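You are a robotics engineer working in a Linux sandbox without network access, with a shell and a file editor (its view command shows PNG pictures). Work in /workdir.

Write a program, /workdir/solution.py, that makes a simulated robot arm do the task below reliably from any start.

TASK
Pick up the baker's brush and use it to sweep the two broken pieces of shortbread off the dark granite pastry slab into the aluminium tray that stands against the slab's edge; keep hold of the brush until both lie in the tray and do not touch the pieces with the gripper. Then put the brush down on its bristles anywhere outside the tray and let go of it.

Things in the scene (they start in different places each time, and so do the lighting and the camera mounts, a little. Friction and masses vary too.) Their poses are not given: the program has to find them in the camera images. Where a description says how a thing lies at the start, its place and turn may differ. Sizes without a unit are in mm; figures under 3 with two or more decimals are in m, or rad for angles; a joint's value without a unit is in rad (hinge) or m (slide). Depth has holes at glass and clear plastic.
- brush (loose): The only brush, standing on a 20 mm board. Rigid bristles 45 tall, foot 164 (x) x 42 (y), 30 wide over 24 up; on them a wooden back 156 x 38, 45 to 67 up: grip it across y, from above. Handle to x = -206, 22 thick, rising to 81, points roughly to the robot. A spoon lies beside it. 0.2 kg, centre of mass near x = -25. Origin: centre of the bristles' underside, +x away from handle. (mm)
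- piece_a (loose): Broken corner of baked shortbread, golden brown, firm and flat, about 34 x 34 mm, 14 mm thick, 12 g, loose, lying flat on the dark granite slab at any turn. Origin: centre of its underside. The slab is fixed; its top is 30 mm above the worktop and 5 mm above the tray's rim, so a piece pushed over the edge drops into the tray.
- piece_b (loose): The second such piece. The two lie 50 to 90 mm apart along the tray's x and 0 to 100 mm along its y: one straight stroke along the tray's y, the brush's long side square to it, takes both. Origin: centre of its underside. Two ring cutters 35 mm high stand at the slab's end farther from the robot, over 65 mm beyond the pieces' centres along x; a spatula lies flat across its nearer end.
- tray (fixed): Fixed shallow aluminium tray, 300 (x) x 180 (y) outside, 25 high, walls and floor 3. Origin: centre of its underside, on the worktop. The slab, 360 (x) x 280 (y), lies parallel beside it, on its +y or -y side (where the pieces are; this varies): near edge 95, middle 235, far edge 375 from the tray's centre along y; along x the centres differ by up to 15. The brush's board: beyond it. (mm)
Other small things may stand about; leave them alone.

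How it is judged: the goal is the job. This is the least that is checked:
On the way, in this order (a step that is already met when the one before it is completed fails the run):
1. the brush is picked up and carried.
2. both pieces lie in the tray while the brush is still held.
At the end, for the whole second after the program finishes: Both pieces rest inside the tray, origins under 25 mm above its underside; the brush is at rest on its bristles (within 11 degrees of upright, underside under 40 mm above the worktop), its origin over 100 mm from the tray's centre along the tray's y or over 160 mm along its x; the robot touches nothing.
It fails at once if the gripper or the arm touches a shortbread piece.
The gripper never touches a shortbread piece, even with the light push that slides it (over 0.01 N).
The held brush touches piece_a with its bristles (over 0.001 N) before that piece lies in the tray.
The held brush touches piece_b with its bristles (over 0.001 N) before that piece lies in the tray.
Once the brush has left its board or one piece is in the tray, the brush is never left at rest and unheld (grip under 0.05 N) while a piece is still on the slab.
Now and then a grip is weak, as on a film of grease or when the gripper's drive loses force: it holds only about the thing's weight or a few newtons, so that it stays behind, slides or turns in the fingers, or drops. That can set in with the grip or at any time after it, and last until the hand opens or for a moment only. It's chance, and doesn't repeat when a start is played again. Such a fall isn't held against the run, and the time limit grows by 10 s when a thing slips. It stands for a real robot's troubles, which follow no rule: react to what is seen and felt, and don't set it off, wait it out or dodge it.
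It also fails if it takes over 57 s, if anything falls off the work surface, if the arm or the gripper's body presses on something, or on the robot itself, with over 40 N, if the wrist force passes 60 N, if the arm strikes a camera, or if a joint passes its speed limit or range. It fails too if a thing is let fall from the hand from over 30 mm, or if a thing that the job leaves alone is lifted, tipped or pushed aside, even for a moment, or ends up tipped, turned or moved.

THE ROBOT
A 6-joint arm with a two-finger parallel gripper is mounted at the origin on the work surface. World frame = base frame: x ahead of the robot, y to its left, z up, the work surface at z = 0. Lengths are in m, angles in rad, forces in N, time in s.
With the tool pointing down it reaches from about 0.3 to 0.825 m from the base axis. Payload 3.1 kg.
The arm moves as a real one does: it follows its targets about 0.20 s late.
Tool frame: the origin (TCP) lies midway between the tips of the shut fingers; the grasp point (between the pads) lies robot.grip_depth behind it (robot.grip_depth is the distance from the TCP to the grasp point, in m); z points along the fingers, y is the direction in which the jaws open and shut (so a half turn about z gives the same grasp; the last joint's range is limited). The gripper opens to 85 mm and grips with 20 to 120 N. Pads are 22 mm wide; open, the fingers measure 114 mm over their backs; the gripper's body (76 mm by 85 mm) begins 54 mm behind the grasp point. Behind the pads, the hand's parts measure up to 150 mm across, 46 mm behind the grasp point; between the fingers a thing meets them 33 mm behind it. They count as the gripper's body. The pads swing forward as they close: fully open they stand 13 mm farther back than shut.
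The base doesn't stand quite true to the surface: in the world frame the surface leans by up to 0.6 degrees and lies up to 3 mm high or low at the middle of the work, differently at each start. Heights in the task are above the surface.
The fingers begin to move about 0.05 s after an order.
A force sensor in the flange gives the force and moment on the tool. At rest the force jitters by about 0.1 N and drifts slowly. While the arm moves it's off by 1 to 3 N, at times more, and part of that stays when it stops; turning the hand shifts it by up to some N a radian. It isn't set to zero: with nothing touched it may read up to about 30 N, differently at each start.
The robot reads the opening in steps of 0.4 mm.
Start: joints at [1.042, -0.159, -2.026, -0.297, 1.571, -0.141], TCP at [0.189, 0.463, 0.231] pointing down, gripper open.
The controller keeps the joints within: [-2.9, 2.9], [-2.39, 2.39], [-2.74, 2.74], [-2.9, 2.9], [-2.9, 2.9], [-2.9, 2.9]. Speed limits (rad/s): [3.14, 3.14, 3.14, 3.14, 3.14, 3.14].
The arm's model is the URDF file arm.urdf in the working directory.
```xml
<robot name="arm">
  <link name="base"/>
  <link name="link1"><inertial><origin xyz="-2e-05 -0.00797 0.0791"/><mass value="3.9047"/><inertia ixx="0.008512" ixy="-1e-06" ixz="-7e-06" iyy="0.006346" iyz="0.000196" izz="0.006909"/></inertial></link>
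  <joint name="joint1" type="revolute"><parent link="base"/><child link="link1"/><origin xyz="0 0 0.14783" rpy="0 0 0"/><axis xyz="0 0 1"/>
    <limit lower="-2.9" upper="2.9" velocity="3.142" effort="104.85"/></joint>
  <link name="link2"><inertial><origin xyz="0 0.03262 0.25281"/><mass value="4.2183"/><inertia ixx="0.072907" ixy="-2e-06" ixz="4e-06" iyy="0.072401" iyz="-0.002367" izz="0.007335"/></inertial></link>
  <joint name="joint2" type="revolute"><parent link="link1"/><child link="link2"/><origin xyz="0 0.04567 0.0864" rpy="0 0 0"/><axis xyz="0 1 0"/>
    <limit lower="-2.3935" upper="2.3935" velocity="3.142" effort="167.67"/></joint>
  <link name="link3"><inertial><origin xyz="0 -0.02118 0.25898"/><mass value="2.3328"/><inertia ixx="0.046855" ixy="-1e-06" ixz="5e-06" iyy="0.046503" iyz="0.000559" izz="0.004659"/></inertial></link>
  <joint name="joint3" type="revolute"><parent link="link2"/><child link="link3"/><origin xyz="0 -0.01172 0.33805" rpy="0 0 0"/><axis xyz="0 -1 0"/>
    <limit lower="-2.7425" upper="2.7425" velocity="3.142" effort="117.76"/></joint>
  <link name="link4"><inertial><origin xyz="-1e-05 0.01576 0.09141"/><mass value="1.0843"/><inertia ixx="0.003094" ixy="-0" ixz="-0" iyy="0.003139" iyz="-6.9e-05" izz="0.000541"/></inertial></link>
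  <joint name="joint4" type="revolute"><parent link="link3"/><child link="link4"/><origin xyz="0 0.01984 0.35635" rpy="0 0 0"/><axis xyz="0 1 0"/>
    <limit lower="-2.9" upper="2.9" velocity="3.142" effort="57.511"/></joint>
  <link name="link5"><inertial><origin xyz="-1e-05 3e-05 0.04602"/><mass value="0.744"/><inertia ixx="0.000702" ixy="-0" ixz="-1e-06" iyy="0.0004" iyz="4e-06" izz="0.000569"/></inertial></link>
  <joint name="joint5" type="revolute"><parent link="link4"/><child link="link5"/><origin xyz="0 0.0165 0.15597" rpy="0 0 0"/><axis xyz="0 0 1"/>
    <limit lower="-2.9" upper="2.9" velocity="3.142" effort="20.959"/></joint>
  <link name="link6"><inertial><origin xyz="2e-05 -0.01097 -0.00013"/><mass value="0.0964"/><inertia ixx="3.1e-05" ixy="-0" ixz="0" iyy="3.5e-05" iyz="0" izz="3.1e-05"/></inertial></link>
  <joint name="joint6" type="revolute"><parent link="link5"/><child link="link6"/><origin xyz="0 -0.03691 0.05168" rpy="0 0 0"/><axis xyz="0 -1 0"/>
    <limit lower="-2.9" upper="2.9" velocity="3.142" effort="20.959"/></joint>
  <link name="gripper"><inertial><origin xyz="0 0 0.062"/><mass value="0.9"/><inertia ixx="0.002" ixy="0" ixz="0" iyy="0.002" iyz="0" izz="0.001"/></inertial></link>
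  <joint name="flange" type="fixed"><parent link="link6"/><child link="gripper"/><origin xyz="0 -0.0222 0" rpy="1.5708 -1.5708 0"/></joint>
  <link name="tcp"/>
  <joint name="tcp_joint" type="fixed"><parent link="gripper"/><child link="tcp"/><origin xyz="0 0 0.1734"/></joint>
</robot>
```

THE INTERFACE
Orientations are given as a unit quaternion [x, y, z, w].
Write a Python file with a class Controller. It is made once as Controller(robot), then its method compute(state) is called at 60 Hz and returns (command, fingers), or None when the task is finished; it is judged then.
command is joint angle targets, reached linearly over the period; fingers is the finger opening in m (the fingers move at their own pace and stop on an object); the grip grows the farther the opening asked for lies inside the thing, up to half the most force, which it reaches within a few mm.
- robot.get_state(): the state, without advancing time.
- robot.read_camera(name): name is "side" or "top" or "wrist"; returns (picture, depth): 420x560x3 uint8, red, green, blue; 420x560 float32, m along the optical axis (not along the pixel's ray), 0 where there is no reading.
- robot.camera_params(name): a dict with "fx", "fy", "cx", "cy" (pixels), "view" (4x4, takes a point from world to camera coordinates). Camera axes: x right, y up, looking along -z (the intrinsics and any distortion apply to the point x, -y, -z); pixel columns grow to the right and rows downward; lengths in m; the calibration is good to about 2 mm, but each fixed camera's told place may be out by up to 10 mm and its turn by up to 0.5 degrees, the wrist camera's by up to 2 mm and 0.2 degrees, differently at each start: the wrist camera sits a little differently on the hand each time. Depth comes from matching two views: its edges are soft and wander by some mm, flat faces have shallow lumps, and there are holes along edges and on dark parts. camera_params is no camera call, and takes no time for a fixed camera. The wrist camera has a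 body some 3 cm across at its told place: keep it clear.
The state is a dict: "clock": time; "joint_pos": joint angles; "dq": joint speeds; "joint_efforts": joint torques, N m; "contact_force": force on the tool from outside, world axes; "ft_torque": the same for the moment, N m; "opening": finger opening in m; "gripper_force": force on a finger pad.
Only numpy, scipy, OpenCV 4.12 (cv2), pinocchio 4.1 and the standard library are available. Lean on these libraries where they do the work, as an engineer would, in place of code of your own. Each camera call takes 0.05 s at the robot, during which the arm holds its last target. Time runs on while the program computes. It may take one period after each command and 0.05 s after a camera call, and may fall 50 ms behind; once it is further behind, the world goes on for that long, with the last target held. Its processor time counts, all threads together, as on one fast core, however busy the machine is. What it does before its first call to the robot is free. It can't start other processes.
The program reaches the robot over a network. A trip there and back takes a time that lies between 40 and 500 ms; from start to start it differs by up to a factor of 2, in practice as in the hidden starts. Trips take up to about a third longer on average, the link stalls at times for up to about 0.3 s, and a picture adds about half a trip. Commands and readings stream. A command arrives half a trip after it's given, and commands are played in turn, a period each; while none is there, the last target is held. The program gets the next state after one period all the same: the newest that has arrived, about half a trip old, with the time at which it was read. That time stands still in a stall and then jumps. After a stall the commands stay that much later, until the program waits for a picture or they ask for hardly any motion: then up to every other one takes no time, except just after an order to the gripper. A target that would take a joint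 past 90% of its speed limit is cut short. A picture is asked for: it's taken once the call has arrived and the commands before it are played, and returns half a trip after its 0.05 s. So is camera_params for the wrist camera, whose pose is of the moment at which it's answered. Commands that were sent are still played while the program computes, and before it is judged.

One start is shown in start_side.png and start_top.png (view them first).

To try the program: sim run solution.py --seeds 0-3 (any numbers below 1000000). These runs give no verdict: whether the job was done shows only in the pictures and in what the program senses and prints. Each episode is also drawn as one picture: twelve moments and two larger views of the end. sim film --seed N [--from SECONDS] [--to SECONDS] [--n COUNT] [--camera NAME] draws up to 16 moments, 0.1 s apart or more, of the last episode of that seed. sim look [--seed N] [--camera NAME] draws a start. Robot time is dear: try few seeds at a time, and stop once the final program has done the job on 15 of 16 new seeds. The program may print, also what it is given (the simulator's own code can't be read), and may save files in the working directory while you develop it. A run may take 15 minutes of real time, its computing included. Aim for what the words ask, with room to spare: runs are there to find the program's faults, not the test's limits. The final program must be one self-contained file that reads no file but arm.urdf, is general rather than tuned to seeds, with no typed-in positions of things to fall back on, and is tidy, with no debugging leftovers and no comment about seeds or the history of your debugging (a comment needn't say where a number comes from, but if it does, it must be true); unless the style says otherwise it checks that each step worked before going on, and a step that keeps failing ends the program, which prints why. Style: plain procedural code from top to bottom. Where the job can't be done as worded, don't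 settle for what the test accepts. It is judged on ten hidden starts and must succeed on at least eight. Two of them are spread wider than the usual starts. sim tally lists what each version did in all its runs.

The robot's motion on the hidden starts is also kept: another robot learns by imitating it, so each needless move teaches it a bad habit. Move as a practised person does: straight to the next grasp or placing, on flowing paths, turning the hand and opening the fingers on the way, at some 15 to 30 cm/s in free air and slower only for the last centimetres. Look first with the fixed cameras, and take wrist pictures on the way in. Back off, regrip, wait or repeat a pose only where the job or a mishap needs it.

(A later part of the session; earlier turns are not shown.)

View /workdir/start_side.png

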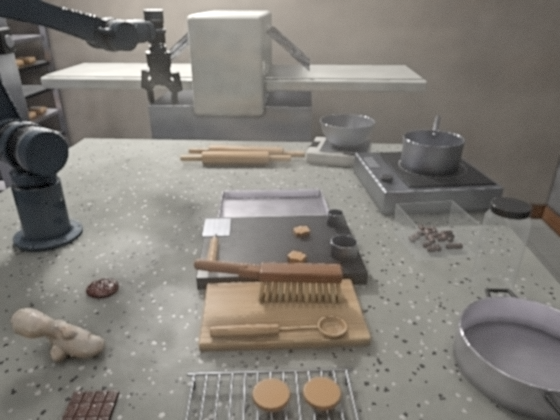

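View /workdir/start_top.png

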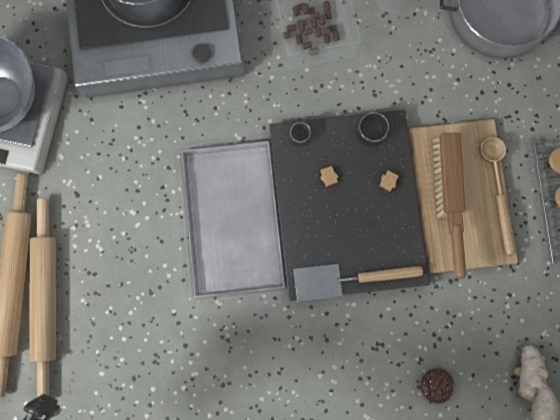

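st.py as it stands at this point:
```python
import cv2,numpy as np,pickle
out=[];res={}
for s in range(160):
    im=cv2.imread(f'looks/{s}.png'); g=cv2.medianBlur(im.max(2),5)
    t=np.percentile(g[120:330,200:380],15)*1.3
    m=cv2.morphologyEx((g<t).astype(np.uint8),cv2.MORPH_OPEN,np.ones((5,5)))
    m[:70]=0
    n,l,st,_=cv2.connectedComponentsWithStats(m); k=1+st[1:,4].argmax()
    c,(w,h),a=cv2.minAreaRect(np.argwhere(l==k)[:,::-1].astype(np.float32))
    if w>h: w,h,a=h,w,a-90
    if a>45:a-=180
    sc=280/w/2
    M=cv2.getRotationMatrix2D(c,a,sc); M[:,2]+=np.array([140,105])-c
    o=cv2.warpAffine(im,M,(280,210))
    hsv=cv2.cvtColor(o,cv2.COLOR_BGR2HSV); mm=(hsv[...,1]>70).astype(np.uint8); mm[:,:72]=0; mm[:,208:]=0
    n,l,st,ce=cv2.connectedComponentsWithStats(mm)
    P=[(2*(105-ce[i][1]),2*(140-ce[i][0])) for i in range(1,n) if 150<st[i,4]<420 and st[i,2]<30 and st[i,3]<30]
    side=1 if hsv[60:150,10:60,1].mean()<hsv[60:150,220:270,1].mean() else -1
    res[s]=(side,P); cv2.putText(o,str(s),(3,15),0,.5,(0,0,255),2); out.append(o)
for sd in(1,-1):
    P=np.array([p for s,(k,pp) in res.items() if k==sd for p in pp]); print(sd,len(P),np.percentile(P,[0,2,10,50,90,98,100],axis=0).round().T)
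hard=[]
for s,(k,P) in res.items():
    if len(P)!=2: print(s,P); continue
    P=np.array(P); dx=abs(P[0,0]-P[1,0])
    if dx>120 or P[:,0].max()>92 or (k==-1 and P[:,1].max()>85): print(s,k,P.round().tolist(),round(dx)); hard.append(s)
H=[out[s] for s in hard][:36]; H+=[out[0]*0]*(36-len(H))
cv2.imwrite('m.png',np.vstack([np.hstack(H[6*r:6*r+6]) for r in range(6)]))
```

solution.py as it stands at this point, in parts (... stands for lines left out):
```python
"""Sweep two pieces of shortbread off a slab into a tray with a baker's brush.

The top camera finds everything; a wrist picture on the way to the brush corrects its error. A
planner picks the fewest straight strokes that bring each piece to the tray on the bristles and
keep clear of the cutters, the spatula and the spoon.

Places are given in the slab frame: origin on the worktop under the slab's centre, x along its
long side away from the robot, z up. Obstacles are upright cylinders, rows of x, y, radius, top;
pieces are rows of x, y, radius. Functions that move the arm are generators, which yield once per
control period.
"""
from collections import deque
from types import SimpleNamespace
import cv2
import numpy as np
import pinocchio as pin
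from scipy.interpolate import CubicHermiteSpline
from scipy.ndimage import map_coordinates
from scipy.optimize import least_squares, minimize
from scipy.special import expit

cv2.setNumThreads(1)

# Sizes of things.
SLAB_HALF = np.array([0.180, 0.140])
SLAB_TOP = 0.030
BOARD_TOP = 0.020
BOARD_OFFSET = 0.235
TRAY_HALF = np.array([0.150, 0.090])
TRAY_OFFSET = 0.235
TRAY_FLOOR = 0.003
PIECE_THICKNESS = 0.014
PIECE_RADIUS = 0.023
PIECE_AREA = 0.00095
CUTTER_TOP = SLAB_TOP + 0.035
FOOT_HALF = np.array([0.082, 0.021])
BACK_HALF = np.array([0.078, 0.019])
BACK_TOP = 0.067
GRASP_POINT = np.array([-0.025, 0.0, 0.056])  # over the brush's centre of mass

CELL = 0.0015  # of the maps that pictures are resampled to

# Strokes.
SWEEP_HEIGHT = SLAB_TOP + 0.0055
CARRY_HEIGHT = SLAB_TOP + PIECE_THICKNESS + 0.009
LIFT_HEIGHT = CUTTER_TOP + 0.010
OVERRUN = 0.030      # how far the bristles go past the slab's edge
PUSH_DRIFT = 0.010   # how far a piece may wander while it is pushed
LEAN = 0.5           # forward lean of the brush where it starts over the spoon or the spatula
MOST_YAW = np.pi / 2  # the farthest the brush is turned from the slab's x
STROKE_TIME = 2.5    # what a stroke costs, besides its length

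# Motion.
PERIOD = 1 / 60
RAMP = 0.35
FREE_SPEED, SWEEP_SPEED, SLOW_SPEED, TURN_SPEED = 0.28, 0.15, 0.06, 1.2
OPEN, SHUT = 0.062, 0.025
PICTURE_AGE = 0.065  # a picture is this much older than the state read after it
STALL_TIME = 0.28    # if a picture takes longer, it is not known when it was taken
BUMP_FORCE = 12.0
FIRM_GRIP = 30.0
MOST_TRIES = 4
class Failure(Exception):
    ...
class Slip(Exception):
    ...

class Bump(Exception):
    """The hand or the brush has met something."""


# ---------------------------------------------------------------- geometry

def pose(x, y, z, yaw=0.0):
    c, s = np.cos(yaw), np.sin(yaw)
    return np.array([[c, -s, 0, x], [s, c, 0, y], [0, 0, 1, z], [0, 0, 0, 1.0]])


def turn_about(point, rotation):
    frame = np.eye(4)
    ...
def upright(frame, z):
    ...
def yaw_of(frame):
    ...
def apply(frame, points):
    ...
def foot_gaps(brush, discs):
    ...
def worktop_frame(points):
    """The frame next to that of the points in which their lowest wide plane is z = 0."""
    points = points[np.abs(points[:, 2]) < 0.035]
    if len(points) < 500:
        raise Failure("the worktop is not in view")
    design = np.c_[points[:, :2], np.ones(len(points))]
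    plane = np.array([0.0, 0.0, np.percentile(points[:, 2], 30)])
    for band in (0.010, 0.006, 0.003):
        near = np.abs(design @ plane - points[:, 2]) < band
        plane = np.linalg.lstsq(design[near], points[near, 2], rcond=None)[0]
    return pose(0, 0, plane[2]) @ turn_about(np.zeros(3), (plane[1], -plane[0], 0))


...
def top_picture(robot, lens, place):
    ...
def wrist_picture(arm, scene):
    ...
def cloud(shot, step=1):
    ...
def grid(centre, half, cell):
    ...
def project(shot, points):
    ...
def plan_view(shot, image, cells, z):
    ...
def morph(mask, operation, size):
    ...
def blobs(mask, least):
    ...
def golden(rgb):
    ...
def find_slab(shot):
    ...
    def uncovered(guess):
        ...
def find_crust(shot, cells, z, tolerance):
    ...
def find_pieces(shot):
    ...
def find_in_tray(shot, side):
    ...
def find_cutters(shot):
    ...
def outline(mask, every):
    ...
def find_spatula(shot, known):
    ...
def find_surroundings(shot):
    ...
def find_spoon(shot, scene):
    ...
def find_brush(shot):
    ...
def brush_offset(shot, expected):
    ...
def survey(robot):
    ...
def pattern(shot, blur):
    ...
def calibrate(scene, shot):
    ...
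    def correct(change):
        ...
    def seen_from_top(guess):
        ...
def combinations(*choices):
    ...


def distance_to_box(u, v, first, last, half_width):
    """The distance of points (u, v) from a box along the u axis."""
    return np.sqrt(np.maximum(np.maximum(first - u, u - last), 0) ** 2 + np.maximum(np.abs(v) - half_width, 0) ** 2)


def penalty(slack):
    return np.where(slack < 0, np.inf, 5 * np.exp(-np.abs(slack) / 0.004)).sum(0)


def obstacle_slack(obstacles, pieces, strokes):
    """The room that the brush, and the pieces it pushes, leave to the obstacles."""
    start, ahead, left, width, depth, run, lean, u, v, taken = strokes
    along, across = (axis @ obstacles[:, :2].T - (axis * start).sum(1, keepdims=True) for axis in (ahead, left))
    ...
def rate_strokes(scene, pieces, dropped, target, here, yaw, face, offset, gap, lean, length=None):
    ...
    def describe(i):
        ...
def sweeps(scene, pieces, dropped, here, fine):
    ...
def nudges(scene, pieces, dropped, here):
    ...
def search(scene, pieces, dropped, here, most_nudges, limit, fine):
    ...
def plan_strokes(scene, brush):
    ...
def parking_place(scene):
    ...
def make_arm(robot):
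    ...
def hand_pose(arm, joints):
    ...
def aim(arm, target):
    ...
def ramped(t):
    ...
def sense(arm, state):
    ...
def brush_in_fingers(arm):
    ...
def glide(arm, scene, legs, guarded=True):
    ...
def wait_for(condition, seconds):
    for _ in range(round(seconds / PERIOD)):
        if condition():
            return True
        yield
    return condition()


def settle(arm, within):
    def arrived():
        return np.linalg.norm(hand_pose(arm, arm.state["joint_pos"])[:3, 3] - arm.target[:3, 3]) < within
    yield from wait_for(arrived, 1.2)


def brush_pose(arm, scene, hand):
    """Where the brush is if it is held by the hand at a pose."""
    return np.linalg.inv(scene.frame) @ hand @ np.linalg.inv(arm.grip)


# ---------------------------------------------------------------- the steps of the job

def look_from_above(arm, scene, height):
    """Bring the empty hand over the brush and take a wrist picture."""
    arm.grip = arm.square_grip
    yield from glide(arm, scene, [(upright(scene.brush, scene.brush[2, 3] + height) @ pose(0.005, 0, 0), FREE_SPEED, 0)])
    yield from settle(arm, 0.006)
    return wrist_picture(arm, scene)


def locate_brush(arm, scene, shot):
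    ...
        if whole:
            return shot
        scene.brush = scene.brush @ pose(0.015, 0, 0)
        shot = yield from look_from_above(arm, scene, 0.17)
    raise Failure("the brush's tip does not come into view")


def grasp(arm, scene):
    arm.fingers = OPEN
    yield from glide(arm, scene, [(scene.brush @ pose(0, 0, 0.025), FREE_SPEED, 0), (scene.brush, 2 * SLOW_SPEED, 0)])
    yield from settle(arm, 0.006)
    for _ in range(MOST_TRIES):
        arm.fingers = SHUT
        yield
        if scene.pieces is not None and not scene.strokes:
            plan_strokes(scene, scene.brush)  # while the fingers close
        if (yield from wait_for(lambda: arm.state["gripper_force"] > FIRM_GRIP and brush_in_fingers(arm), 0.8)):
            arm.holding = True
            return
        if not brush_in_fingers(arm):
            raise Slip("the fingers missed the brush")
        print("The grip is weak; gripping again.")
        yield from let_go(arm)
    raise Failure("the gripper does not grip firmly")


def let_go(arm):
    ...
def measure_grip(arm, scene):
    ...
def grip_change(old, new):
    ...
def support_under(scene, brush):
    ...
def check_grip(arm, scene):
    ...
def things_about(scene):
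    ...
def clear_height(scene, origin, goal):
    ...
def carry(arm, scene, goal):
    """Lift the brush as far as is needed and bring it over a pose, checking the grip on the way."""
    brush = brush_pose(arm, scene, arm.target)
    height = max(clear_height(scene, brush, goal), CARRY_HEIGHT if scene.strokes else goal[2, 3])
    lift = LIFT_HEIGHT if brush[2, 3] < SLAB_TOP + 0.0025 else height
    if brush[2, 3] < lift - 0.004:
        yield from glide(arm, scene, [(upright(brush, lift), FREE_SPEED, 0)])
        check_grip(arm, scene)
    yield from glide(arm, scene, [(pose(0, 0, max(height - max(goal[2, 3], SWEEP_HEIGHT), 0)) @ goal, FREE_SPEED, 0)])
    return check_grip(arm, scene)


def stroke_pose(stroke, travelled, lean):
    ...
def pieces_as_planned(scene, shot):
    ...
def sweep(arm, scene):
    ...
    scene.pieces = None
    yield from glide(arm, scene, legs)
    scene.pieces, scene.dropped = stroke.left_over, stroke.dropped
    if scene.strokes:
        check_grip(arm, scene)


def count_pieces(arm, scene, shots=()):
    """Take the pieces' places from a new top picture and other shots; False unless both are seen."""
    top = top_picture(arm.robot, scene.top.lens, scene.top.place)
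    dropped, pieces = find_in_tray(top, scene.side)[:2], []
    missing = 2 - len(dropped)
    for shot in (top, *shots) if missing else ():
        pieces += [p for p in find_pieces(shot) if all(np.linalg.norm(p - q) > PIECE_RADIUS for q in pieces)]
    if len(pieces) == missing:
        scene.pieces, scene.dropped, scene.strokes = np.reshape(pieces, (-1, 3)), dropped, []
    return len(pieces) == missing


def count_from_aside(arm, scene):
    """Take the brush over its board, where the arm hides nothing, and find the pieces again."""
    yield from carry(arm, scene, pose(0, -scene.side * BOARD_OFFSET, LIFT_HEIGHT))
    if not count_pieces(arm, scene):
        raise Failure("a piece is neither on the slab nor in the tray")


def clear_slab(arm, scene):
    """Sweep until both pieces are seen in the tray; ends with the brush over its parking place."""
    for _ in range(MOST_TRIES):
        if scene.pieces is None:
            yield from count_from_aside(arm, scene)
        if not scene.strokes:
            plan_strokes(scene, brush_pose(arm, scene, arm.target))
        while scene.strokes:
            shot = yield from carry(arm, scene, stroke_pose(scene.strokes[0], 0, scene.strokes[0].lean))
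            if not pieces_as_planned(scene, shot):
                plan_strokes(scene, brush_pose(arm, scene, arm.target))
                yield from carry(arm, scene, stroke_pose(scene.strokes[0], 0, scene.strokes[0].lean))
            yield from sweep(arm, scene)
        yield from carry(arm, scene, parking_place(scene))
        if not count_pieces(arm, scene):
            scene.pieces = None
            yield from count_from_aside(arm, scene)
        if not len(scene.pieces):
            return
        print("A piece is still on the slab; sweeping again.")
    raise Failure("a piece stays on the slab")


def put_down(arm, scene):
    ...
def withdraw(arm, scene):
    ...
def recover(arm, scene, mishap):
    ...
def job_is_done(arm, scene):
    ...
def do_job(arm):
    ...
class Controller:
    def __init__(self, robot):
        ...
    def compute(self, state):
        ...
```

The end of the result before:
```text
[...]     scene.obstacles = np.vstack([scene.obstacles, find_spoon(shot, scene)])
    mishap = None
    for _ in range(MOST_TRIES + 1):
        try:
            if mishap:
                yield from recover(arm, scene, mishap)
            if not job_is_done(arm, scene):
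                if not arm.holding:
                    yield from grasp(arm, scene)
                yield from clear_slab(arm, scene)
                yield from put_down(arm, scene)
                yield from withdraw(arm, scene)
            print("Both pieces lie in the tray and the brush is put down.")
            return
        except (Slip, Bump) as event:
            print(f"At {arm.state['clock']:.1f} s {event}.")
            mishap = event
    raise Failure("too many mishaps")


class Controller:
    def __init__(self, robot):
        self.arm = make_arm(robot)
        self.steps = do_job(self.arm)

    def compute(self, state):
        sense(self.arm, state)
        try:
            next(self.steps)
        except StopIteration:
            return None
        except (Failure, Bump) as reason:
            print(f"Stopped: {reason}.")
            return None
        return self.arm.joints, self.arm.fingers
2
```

```bash
cd /workdir; python3 - <<'E'
s=open('solution.py').read()
def rep(a,b):
    global s
    assert s.count(a)==1,a
    s=s.replace(a,b)
def sect(a,b,new):
    global s
    i=s.index(a); j=s.index(b,i); s=s[:i]+new+s[j:]
rep("planner picks the fewest straight strokes that bring each piece to the tray on the bristles and\nkeep clear of the cutters, the spatula and the spoon.","planner picks straight strokes, usually just one, that bring each piece to the tray on the bristles\nand keep clear of the cutters, the spatula, the spoon and the surroundings.")
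rep("BOARD_OFFSET = 0.235\n","BOARD_OFFSET = 0.235  # along y, from the slab's middle\n")
rep("TRAY_OFFSET = 0.235\n","TRAY_OFFSET = 0.235   # likewise, on the other side\n")
sect("OVERRUN =","# Motion","""OVERRUN = 0.030       # how far the bristles go past the slab's edge
PUSH_DRIFT = 0.010    # how far a piece may wander while it is pushed
LEAN = 0.5            # forward lean of the brush where it starts over the spoon or the spatula
MOST_YAW = np.pi / 2  # the farthest the brush is turned from the slab's x
STROKE_TIME = 2.5     # what a stroke costs, besides its length

""")
rep("RAMP = 0.35\n","RAMP = 0.35          # time to speed up or slow down\n")
sect("def settle","def brush_pose",'''def settle(arm, within):
    """Wait until the hand is near its target, or rests on something."""
    def arrived():
        lag = hand_pose(arm, arm.state["joint_pos"])[:3, 3] - arm.target[:3, 3]
        return np.linalg.norm(lag) < within or (arm.holding and arm.load[2] > BUMP_FORCE / 2)
    yield from wait_for(arrived, 1.2)


''')
sect("def count_pieces","def count_from_aside",'''def count_pieces(arm, scene, shots=()):
    """Take the pieces' places from a new top picture and other shots; False unless both are seen."""
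    top = top_picture(arm.robot, scene.top.lens, scene.top.place)
    pieces, dropped = [], find_in_tray(top, scene.side)
    for shot in (top, *shots):
        pieces += [p for p in find_pieces(shot) if all(np.linalg.norm(p - q) > PIECE_RADIUS for q in pieces)]
    if len(pieces) > 2 or len(pieces) + len(dropped) < 2:
        return False
    scene.pieces, scene.dropped, scene.strokes = np.reshape(pieces, (-1, 3)), dropped[:2 - len(pieces)], []
    return True


''')
rep('''    yield from glide(arm, scene, [(upright(scene.brush, scene.brush[2, 3] + height) @ pose(0.005, 0, 0), FREE_SPEED, 0)])
''','''    yield from glide(arm, scene, [(scene.brush @ pose(0.005, 0, height), FREE_SPEED, 0)])
''')
rep("def grasp(arm, scene):\n",'def grasp(arm, scene):\n    """Come down over the brush\'s back and grip it firmly."""\n')
rep("def penalty(slack):\n",'def penalty(slack):\n    """The cost of narrow margins, summed over the rows; infinite where one is used up."""\n')
rep("def pose(x, y, z, yaw=0.0):\n",'def pose(x, y, z, yaw=0.0):\n')
rep('''    lift = LIFT_HEIGHT if brush[2, 3] < SLAB_TOP + 0.0025 else height
''','''    lift = LIFT_HEIGHT if brush[2, 3] < SLAB_TOP + 0.0025 else height  # a standing brush is picked well up
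''')
rep("ends with the brush over its parking place.","ends with the brush over a free place.")
rep('''"""The frame next to that of the points in which their lowest wide plane is z = 0."""''','''"""The frame, close to that of the points, in which the worktop under them is z = 0."""''')
open('solution.py','w').write(s)
E
awk 'length>120' solution.py; sed -n 335,395p solution.py; sed -n 520,600p solution.py
```

```text
        return map_coordinates(far, project(scene.top, apply(pose(*guess[:2], 0, guess[2]), points))[::-1], float, order=1)
        along, across = (body[:, :2] - middle) @ axis, (body[:, :2] - middle) @ (-axis[1], axis[0])
        tip = np.percentile(along, 99.5)
        top = np.median(body[along > tip - 0.14, 2])
        origin = middle + (tip - BACK_HALF[0]) * axis
        if 0.11 < tip - along.min() < 0.32 and across.std() < 0.016 and top > 0.078 and abs(origin[1]) < 0.335:
            found.append((pose(*origin, top - BACK_TOP, np.arctan2(axis[1], axis[0])), not blob[:4].any()))
    if not found:
        raise Failure("the brush was not found standing on its bristles")
    return min(found, key=lambda item: np.linalg.norm(item[0][:2, 3]))


def brush_offset(shot, expected):
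    """How the brush has risen and pitched from an expected pose; None if its back is not there."""
    points = apply(np.linalg.inv(expected), cloud(shot, 4))
    x, y, z = np.moveaxis(points - GRASP_POINT, -1, 0)
    back = (x > 0.018) & (x < 0.075) & (np.abs(y) < 0.011) & (np.abs(z) < 0.05)
    if back.sum() < 60:
        return None
    slope, level = np.polyfit(x[back], z[back], 1)
    if np.std(slope * x[back] + level - z[back]) > 0.003:
        return None
    pitch = -np.arctan(slope)
    return level - (BACK_TOP - GRASP_POINT[2]) / np.cos(pitch), pitch


def survey(robot):
    """Find everything with the top camera."""
    lens = robot.camera_params("top")
    shot = top_picture(robot, lens, np.linalg.inv(lens["view"]))
    shot.place = np.linalg.inv(worktop_frame(cloud(shot, 4).reshape(-1, 3))) @ shot.place
    slab = find_slab(shot)
    shot.place = np.linalg.inv(slab) @ shot.place
    pieces = find_pieces(shot)
    if len(pieces) != 2:
        raise Failure(f"{len(pieces)} pieces were found on the slab, not 2")
    cutters = find_cutters(shot)
    spatula = find_spatula(shot, [*cutters[:, :3], *pieces])
    brush, _ = find_brush(shot)
    return SimpleNamespace(frame=slab, top=shot, side=-np.sign(brush[1, 3]), pieces=pieces, dropped=[],
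                           brush=brush, obstacles=np.vstack([cutters, spatula, find_surroundings(shot)]), strokes=[])


def pattern(shot, blur):
    """The fine detail of a picture, without its shading."""
    light = np.log(shot.rgb.mean(2, dtype=np.float32) + 10)
    return np.clip(cv2.GaussianBlur(light, (0, 0), blur) - cv2.GaussianBlur(light, (0, 0), 3 * blur), -0.12, 0.12)


def calibrate(scene, shot):
    """Move the slab frame to where a wrist picture shows it: level it, then match the top picture."""
    def correct(change):
        scene.frame = scene.frame @ change
        shot.place = np.linalg.inv(change) @ shot.place

    points = cloud(shot, 3)
    on_slab = (np.abs(points[..., :2]) < (0.09, 0.115)).all(2)
    correct(worktop_frame((points - on_slab[..., None] * (0, 0, SLAB_TOP)).reshape(-1, 3)))

    # The low surfaces, away from the edges of the hand and the brush, which hide different things in each view.
    points = cloud(shot, 3)
    low = morph(morph(points[..., 2] < 0.055, cv2.MORPH_CLOSE, 3), cv2.MORPH_ERODE, 7)


def nudges(scene, pieces, dropped, here):
    """The best stroke that moves a piece on the slab, for each piece, direction and length."""
    with_ends = (np.arange(-0.8, 0.81, 0.1), (0, np.pi), (-0.004, 0, 0.004), (0.010,), (0,))
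    with_sides = (np.linspace(-MOST_YAW, MOST_YAW, 13), (np.pi / 2, -np.pi / 2),
                  (-0.064, -0.055, -0.04, 0, 0.04, 0.055, 0.064), (0.006, 0.012), (0, LEAN))
    for target in range(len(pieces)):
        for choices in (with_ends, with_sides):
            length, *rest = combinations((0.03, 0.05, 0.07, 0.095, 0.12), *choices)
            cost, _, describe = rate_strokes(scene, pieces, dropped, target, here, *rest, length)
            variants = np.prod([len(choice) for choice in choices[2:]])
            for i in np.arange(0, len(cost), variants) + cost.reshape(-1, variants).argmin(1):
                if np.isfinite(cost[i]):
                    yield describe(i)


def search(scene, pieces, dropped, here, most_nudges, limit, fine):
    """The cheapest list of strokes under a limit of cost that empties the slab, and its cost.

    Two nudges give too many choices: then only those that bring the pieces well away from the
    slab's ends are tried first, and the first plan that works is taken.
    """
    if not len(pieces):
        return [], 0.0
    best = None
    for nudging in range(1 + (most_nudges > 0)):
        if limit < (1 + nudging) * (STROKE_TIME + 1.5):
            break
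        options = nudges(scene, pieces, dropped, here) if nudging else sweeps(scene, pieces, dropped, here, fine)
        options = sorted(options, key=lambda stroke: (len(stroke.left_over), stroke.cost))
        if nudging and most_nudges > 1:
            options = sorted(options, key=lambda stroke: np.abs(stroke.left_over[:, 0]).max() + stroke.cost / 200)[:10]
        for first in options:
            way = (SLAB_HALF[1] + OVERRUN - scene.side * first.left_over[:, 1]).max(initial=0)
            if first.cost + (way > 0) * (STROKE_TIME + 1 + way / SWEEP_SPEED) < limit:
                rest, cost = search(scene, first.left_over, first.dropped, first.end,
                                    most_nudges - nudging, limit - first.cost, False)
                if rest is not None:
                    best, limit = [first, *rest], first.cost + cost
                    if most_nudges > 1:
                        return best, limit
    return best, limit


def plan_strokes(scene, brush):
    for most_nudges in (1, 2):
        scene.strokes, _ = search(scene, scene.pieces, scene.dropped, brush[:2, 3], most_nudges, 40.0, True)
        if scene.strokes is not None:
            return
    raise Failure("no stroke reaches the pieces without disturbing something else")


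def parking_place(scene):
    """The upright pose across the slab's middle that is farthest from everything on it."""
    places = [pose(x, 0, SWEEP_HEIGHT) for x in np.arange(-0.04, 0.041, 0.005)]
    return max(places, key=lambda place: foot_gaps(place, scene.obstacles).min())


# ---------------------------------------------------------------- moving the arm

def make_arm(robot):
    model = pin.buildModelFromUrdf("arm.urdf")
    lens, state = robot.camera_params("wrist"), robot.get_state()
    arm = SimpleNamespace(robot=robot, model=model, data=model.createData(), tcp=model.getFrameId("tcp"), lens=lens,
                          state=state, joints=np.array(state["joint_pos"]), fingers=0.085, holding=False,
                          forces=deque(maxlen=5), force_zero=np.array(state["contact_force"]), load=np.zeros(3))
    arm.target = hand_pose(arm, arm.joints)
    arm.mount = np.linalg.inv(lens["view"] @ arm.target)
    arm.square_grip = np.diag([1.0, -1, -1, 1])  # the hand's pose in the brush's frame
    arm.square_grip[:3, 3] = GRASP_POINT - (0, 0, robot.grip_depth)
    arm.grip = arm.square_grip
    return arm


def hand_pose(arm, joints):
    pin.framesForwardKinematics(arm.model, arm.data, np.asarray(joints))
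    return arm.data.oMf[arm.tcp].homogeneous.copy()


def aim(arm, target):
```

```bash
cd /workdir; python3 - <<'E'
s=open('solution.py').read()
a='''        return map_coordinates(far, project(scene.top, apply(pose(*guess[:2], 0, guess[2]), points))[::-1], float, order=1)
'''
assert a in s
s=s.replace(a,'''        pixels = project(scene.top, apply(pose(*guess[:2], 0, guess[2]), points))
        return map_coordinates(far, pixels[::-1], float, order=1)
''').replace("slab's ends are tried first, and","slab's ends are tried, and")
open('solution.py','w').write(s)
E
sim run solution.py --seeds 2000-2007 | tee r1.txt | grep -v printed:
```

```text
seed 2000: ran (13.67 s, 0.25 s of it while the program computed)
  peaks (forces smoothed over 0.04 s; joint_speed as a share of its limit): {'wrist_N': 4.98, 'joint_speed': 0.26}
    Both pieces lie in the tray and the brush is put down.
seed 2001: ran (12.44 s, 0.14 s of it while the program computed)
  peaks (forces smoothed over 0.04 s; joint_speed as a share of its limit): {'wrist_N': 4.64, 'joint_speed': 0.24}
    Both pieces lie in the tray and the brush is put down.
seed 2002: ran (14.17 s, 0.2 s of it while the program computed)
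  peaks (forces smoothed over 0.04 s; joint_speed as a share of its limit): {'wrist_N': 4.65, 'joint_speed': 0.25}
    Both pieces lie in the tray and the brush is put down.
seed 2003: ran (12.93 s, 0.15 s of it while the program computed)
  peaks (forces smoothed over 0.04 s; joint_speed as a share of its limit): {'wrist_N': 4.54, 'joint_speed': 0.26}
    Both pieces lie in the tray and the brush is put down.
seed 2004: ran (12.65 s, 0.06 s of it while the program computed)
  peaks (forces smoothed over 0.04 s; joint_speed as a share of its limit): {'wrist_N': 5.67, 'joint_speed': 0.29}
    Both pieces lie in the tray and the brush is put down.
seed 2005: ran (14.47 s, 0.06 s of it while the program computed)
  peaks (forces smoothed over 0.04 s; joint_speed as a share of its limit): {'wrist_N': 5.17, 'joint_speed': 0.24}
    Both pieces lie in the tray and the brush is put down.
seed 2006: ran (13.94 s, 0.23 s of it while the program computed)
  peaks (forces smoothed over 0.04 s; joint_speed as a share of its limit): {'wrist_N': 5.13, 'joint_speed': 0.27}
    Both pieces lie in the tray and the brush is put down.
seed 2007: ran (14.01 s, 0.15 s of it while the program computed)
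  peaks (forces smoothed over 0.04 s; joint_speed as a share of its limit): {'wrist_N': 4.41, 'joint_speed': 0.24}
    Both pieces lie in the tray and the brush is put down.
seed 2000 drawn, picture: /workdir/pics/film_45_2000.png
seed 2001 drawn, picture: /workdir/pics/film_45_2001.png
seed 2002 drawn, picture: /workdir/pics/film_45_2002.png
seed 2003 drawn, picture: /workdir/pics/film_45_2003.png
seed 2004 drawn, picture: /workdir/pics/film_45_2004.png
seed 2005 drawn, picture: /workdir/pics/film_45_2005.png
seed 2006 drawn, picture: /workdir/pics/film_45_2006.png
seed 2007 drawn, picture: /workdir/pics/film_45_2007.png
8 run
```

```bash
cd /workdir; sim run solution.py --seeds 2008-2015 | tee r2.txt | grep -v -e printed: -e drawn
for s in $(seq 2000 2015); do f=$(sim look --seed $s --camera top | awk '{print $2}'); mv $f looks/$s.png; done
cat > fin.py <<'E'
import cv2,glob,sys,numpy as np
o=[]
for s in map(int,sys.argv[2:]):
    f=cv2.imread(sorted(glob.glob(f'pics/film_*_{s}.png'))[-1]); top=cv2.resize(f[675:,600:],(560,420),interpolation=cv2.INTER_AREA); w=cv2.resize(f[675:,:600],(400,300),interpolation=cv2.INTER_AREA)
    a=cv2.imread(f'looks/{s}.png'); ga,gb=(cv2.GaussianBlur(cv2.cvtColor(x,6),(0,0),.6) for x in(a,top))
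    mix=np.dstack([gb,gb,ga])[70:370,60:540]   # start in red, end in cyan: unmoved things look grey
    r=np.hstack([mix,w]).copy(); cv2.putText(r,str(s),(5,20),0,.7,(0,255,255),2); o.append(r)
cv2.imwrite(sys.argv[1],np.vstack([np.hstack(o[i:i+2]) for i in range(0,len(o),2)]))
E
python3 fin.py m.png $(seq 2000 2007); python3 fin.py m2.png $(seq 2008 2015)
```

View /workdir/m.png

View /workdir/m2.png

```text
seed 2008: ran (12.51 s, 0.13 s of it while the program computed)
  peaks (forces smoothed over 0.04 s; joint_speed as a share of its limit): {'wrist_N': 5.04, 'joint_speed': 0.21}
    Both pieces lie in the tray and the brush is put down.
seed 2009: ran (17.03 s, 0.37 s of it while the program computed)
  peaks (forces smoothed over 0.04 s; joint_speed as a share of its limit): {'wrist_N': 4.93, 'joint_speed': 0.27}
    Both pieces lie in the tray and the brush is put down.
seed 2010: ran (14.55 s, 0.21 s of it while the program computed)
  peaks (forces smoothed over 0.04 s; joint_speed as a share of its limit): {'wrist_N': 4.96, 'joint_speed': 0.4}
    Both pieces lie in the tray and the brush is put down.
seed 2011: ran (13.91 s, 0.18 s of it while the program computed)
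  peaks (forces smoothed over 0.04 s; joint_speed as a share of its limit): {'wrist_N': 4.56, 'joint_speed': 0.35}
    Both pieces lie in the tray and the brush is put down.
seed 2012: ran (15.69 s, 0.05 s of it while the program computed)
  peaks (forces smoothed over 0.04 s; joint_speed as a share of its limit): {'wrist_N': 4.52, 'joint_speed': 0.55}
    Both pieces lie in the tray and the brush is put down.
seed 2013: ran (13.49 s, 0.17 s of it while the program computed)
  peaks (forces smoothed over 0.04 s; joint_speed as a share of its limit): {'wrist_N': 4.15, 'joint_speed': 0.27}
    Both pieces lie in the tray and the brush is put down.
seed 2014: ran (17.14 s, 0.15 s of it while the program computed)
  peaks (forces smoothed over 0.04 s; joint_speed as a share of its limit): {'wrist_N': 4.75, 'joint_speed': 0.39}
    Both pieces lie in the tray and the brush is put down.
seed 2015: ran (20.87 s, 0.2 s of it while the program computed)
  peaks (forces smoothed over 0.04 s; joint_speed as a share of its limit): {'wrist_N': 5.22, 'joint_speed': 0.37}
    At 6.1 s the brush left the fingers.
    At 9.4 s the brush left the fingers.
    Both pieces lie in the tray and the brush is put down.
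8 run
```

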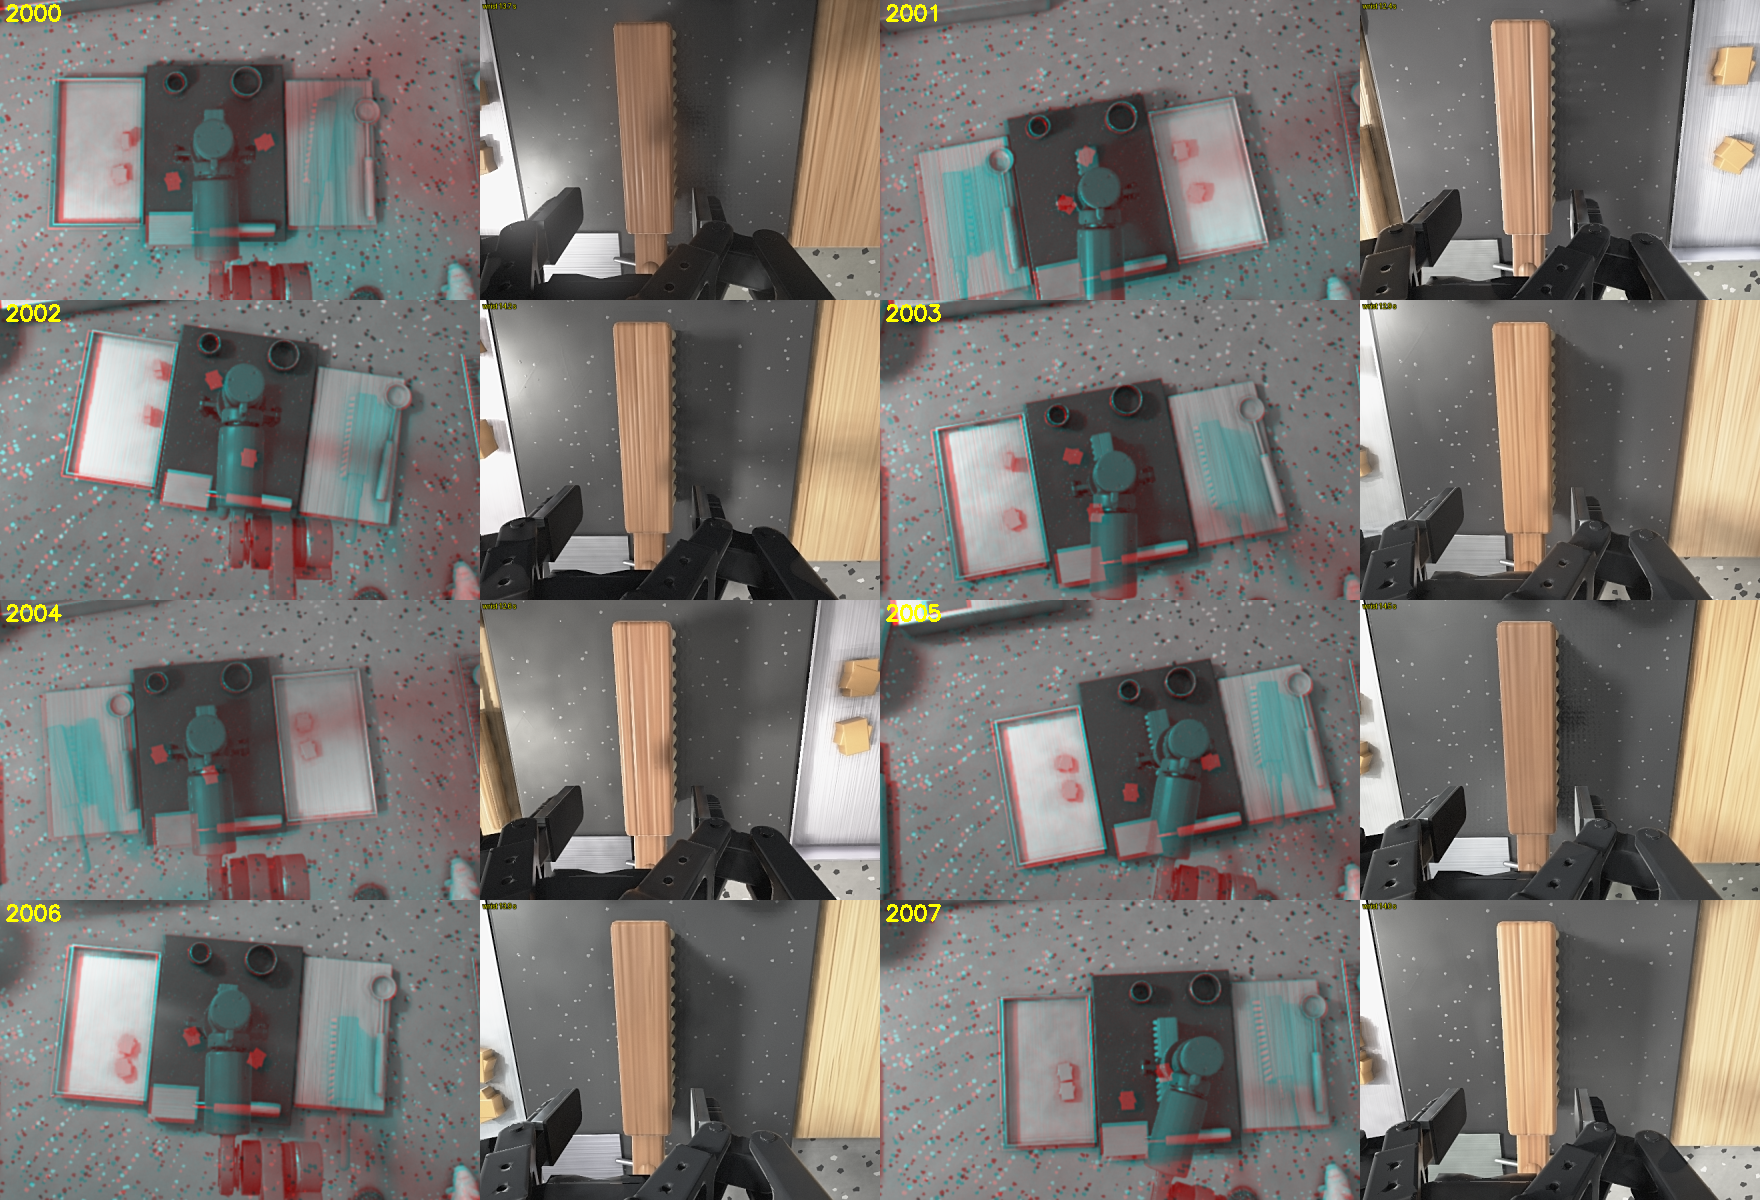

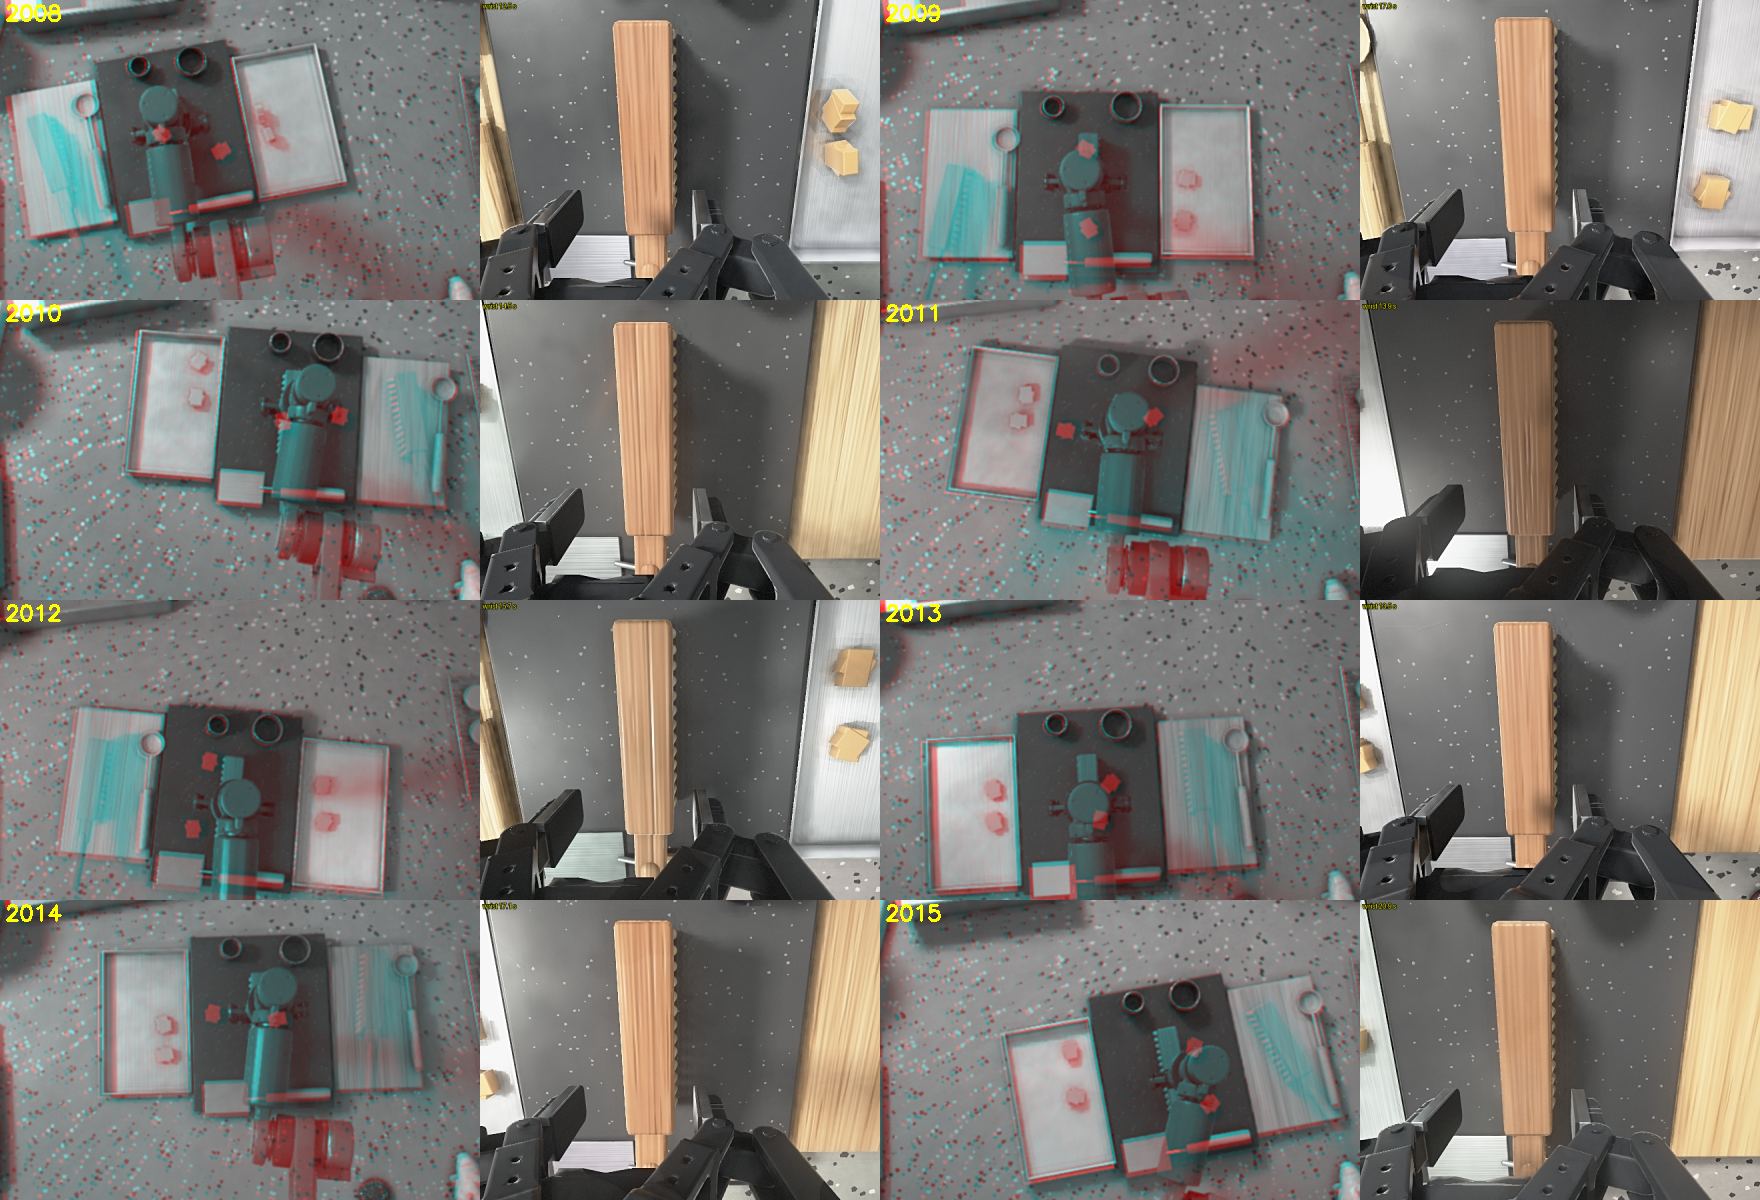

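```bash
cd /workdir; sim film --seed 2015 --from 5.2 --to 6.7 --n 16 --camera wrist; sim film --seed 2015 --from 8.5 --to 10.0 --n 16 --camera wrist; sim tally | tail -8
```

```text
picture: /workdir/pics/part_1_2015.png
picture: /workdir/pics/part_2_2015.png
version 9, inj1001.py: 1 runs, on seeds 1001; peak wrist force 6 N, highest fall 4 mm, largest shift of a thing to be left alone 0 mm
version 10, inj1005.py: 1 runs, on seeds 1005; peak wrist force 4 N, highest fall 26 mm, largest shift of a thing to be left alone 66 mm
version 11, inj1006.py: 1 runs, on seeds 1006; peak wrist force 4 N, highest fall 2 mm, largest shift of a thing to be left alone 0 mm
version 12, inj1004.py: 1 runs, on seeds 1004; peak wrist force 4 N, highest fall 3 mm, largest shift of a thing to be left alone 0 mm
version 13, inj15.py: 1 runs, on seeds 15; peak wrist force 5 N, highest fall 3 mm, largest shift of a thing to be left alone 0 mm
version 14, inj1000.py: 1 runs, on seeds 1000; peak wrist force 7 N, highest fall 2 mm, largest shift of a thing to be left alone 0 mm
version 15, inj1005.py: 1 runs, on seeds 1005; peak wrist force 4 N, highest fall 3 mm, largest shift of a thing to be left alone 0 mm
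version 16, solution.py as it stands: 16 runs, on seeds 2000-2015; peak wrist force 6 N, highest fall 4 mm, largest shift of a thing to be left alone 0 mm
```

View /workdir/pics/part_1_2015.png

View /workdir/pics/part_2_2015.png

```bash
cd /workdir; sim tally | head -10
```

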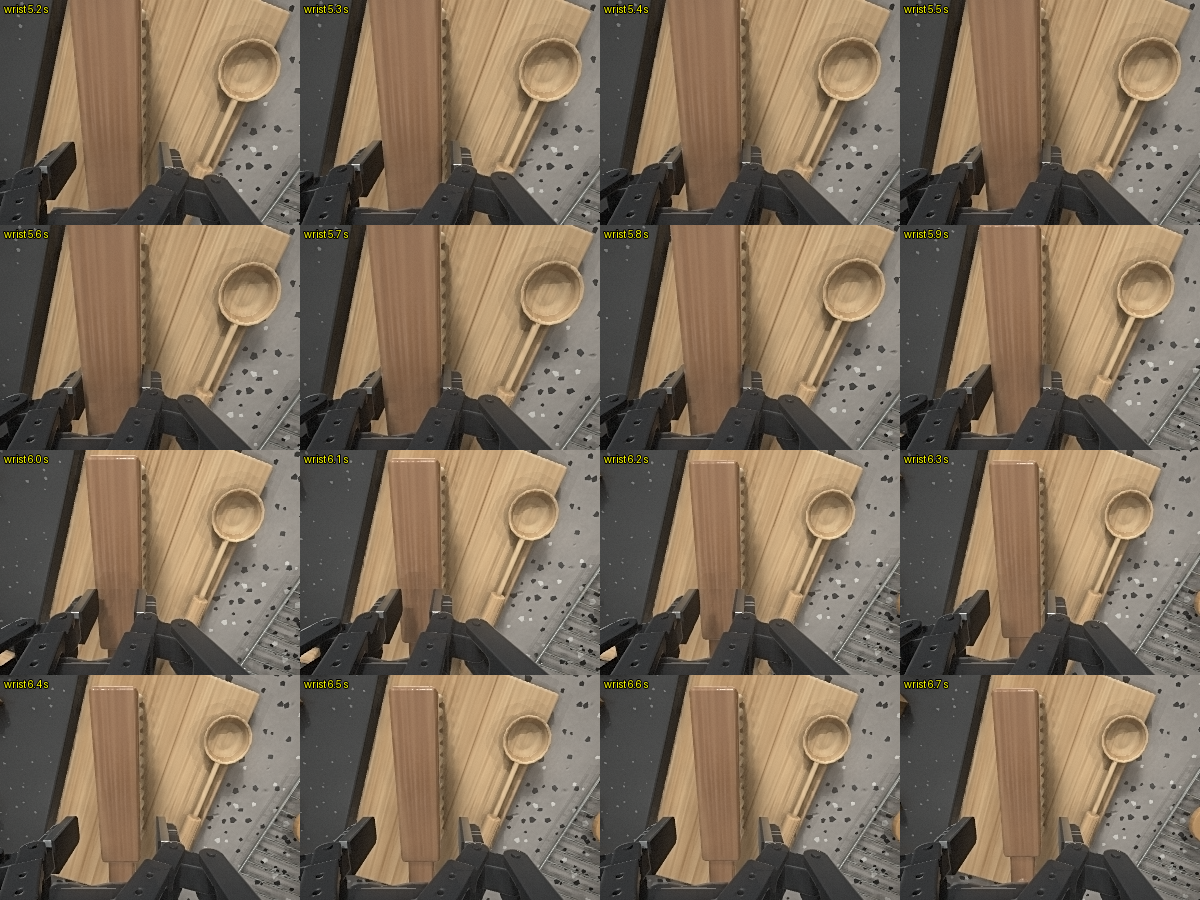

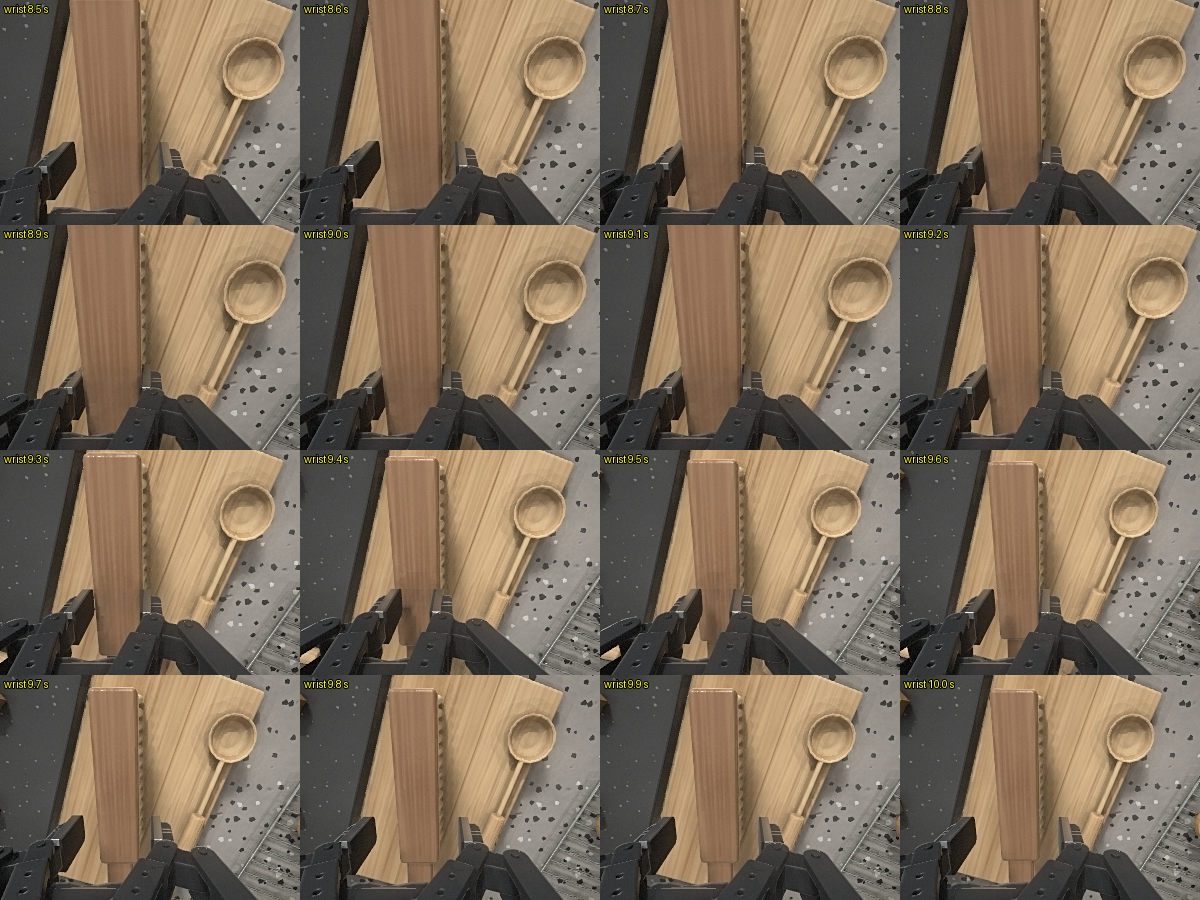

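```text
versions 1-4: 11 runs
version 5, dev.py: 4 runs, on seeds 4,7,15,32; peak wrist force 6 N, highest fall 3 mm, largest shift of a thing to be left alone 0 mm
version 6, dev.py: 4 runs, on seeds 44,145,156,158; peak wrist force 49 N, highest fall 4 mm, largest shift of a thing to be left alone 0 mm
version 7, dev.py: 3 runs, on seeds 32,44,151; peak wrist force 6 N, highest fall 3 mm, largest shift of a thing to be left alone 0 mm
version 8, dev.py: 8 runs, on seeds 151,1000-1006; peak wrist force 5 N, highest fall 5 mm, largest shift of a thing to be left alone 0 mm
version 9, inj1001.py: 1 runs, on seeds 1001; peak wrist force 6 N, highest fall 4 mm, largest shift of a thing to be left alone 0 mm
version 10, inj1005.py: 1 runs, on seeds 1005; peak wrist force 4 N, highest fall 26 mm, largest shift of a thing to be left alone 66 mm
version 11, inj1006.py: 1 runs, on seeds 1006; peak wrist force 4 N, highest fall 2 mm, largest shift of a thing to be left alone 0 mm
version 12, inj1004.py: 1 runs, on seeds 1004; peak wrist force 4 N, highest fall 3 mm, largest shift of a thing to be left alone 0 mm
version 13, inj15.py: 1 runs, on seeds 15; peak wrist force 5 N, highest fall 3 mm, largest shift of a thing to be left alone 0 mm
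```

```bash
cd /workdir; mkdir -p dev_files; for f in *.py *.txt m.png m2.png data logs looks; do [ "$f" != solution.py ] && mv $f dev_files/; done; rm -rf __pycache__; ls; sim tally | tail -1; grep -n -i -E "seed|debug|pickle|open\(" solution.py
```

```text
arm.urdf
dev_files
pics
solution.py
start_side.png
start_top.png
version 16, solution.py as it stands: 16 runs, on seeds 2000-2015; peak wrist force 6 N, highest fall 4 mm, largest shift of a thing to be left alone 0 mm
```

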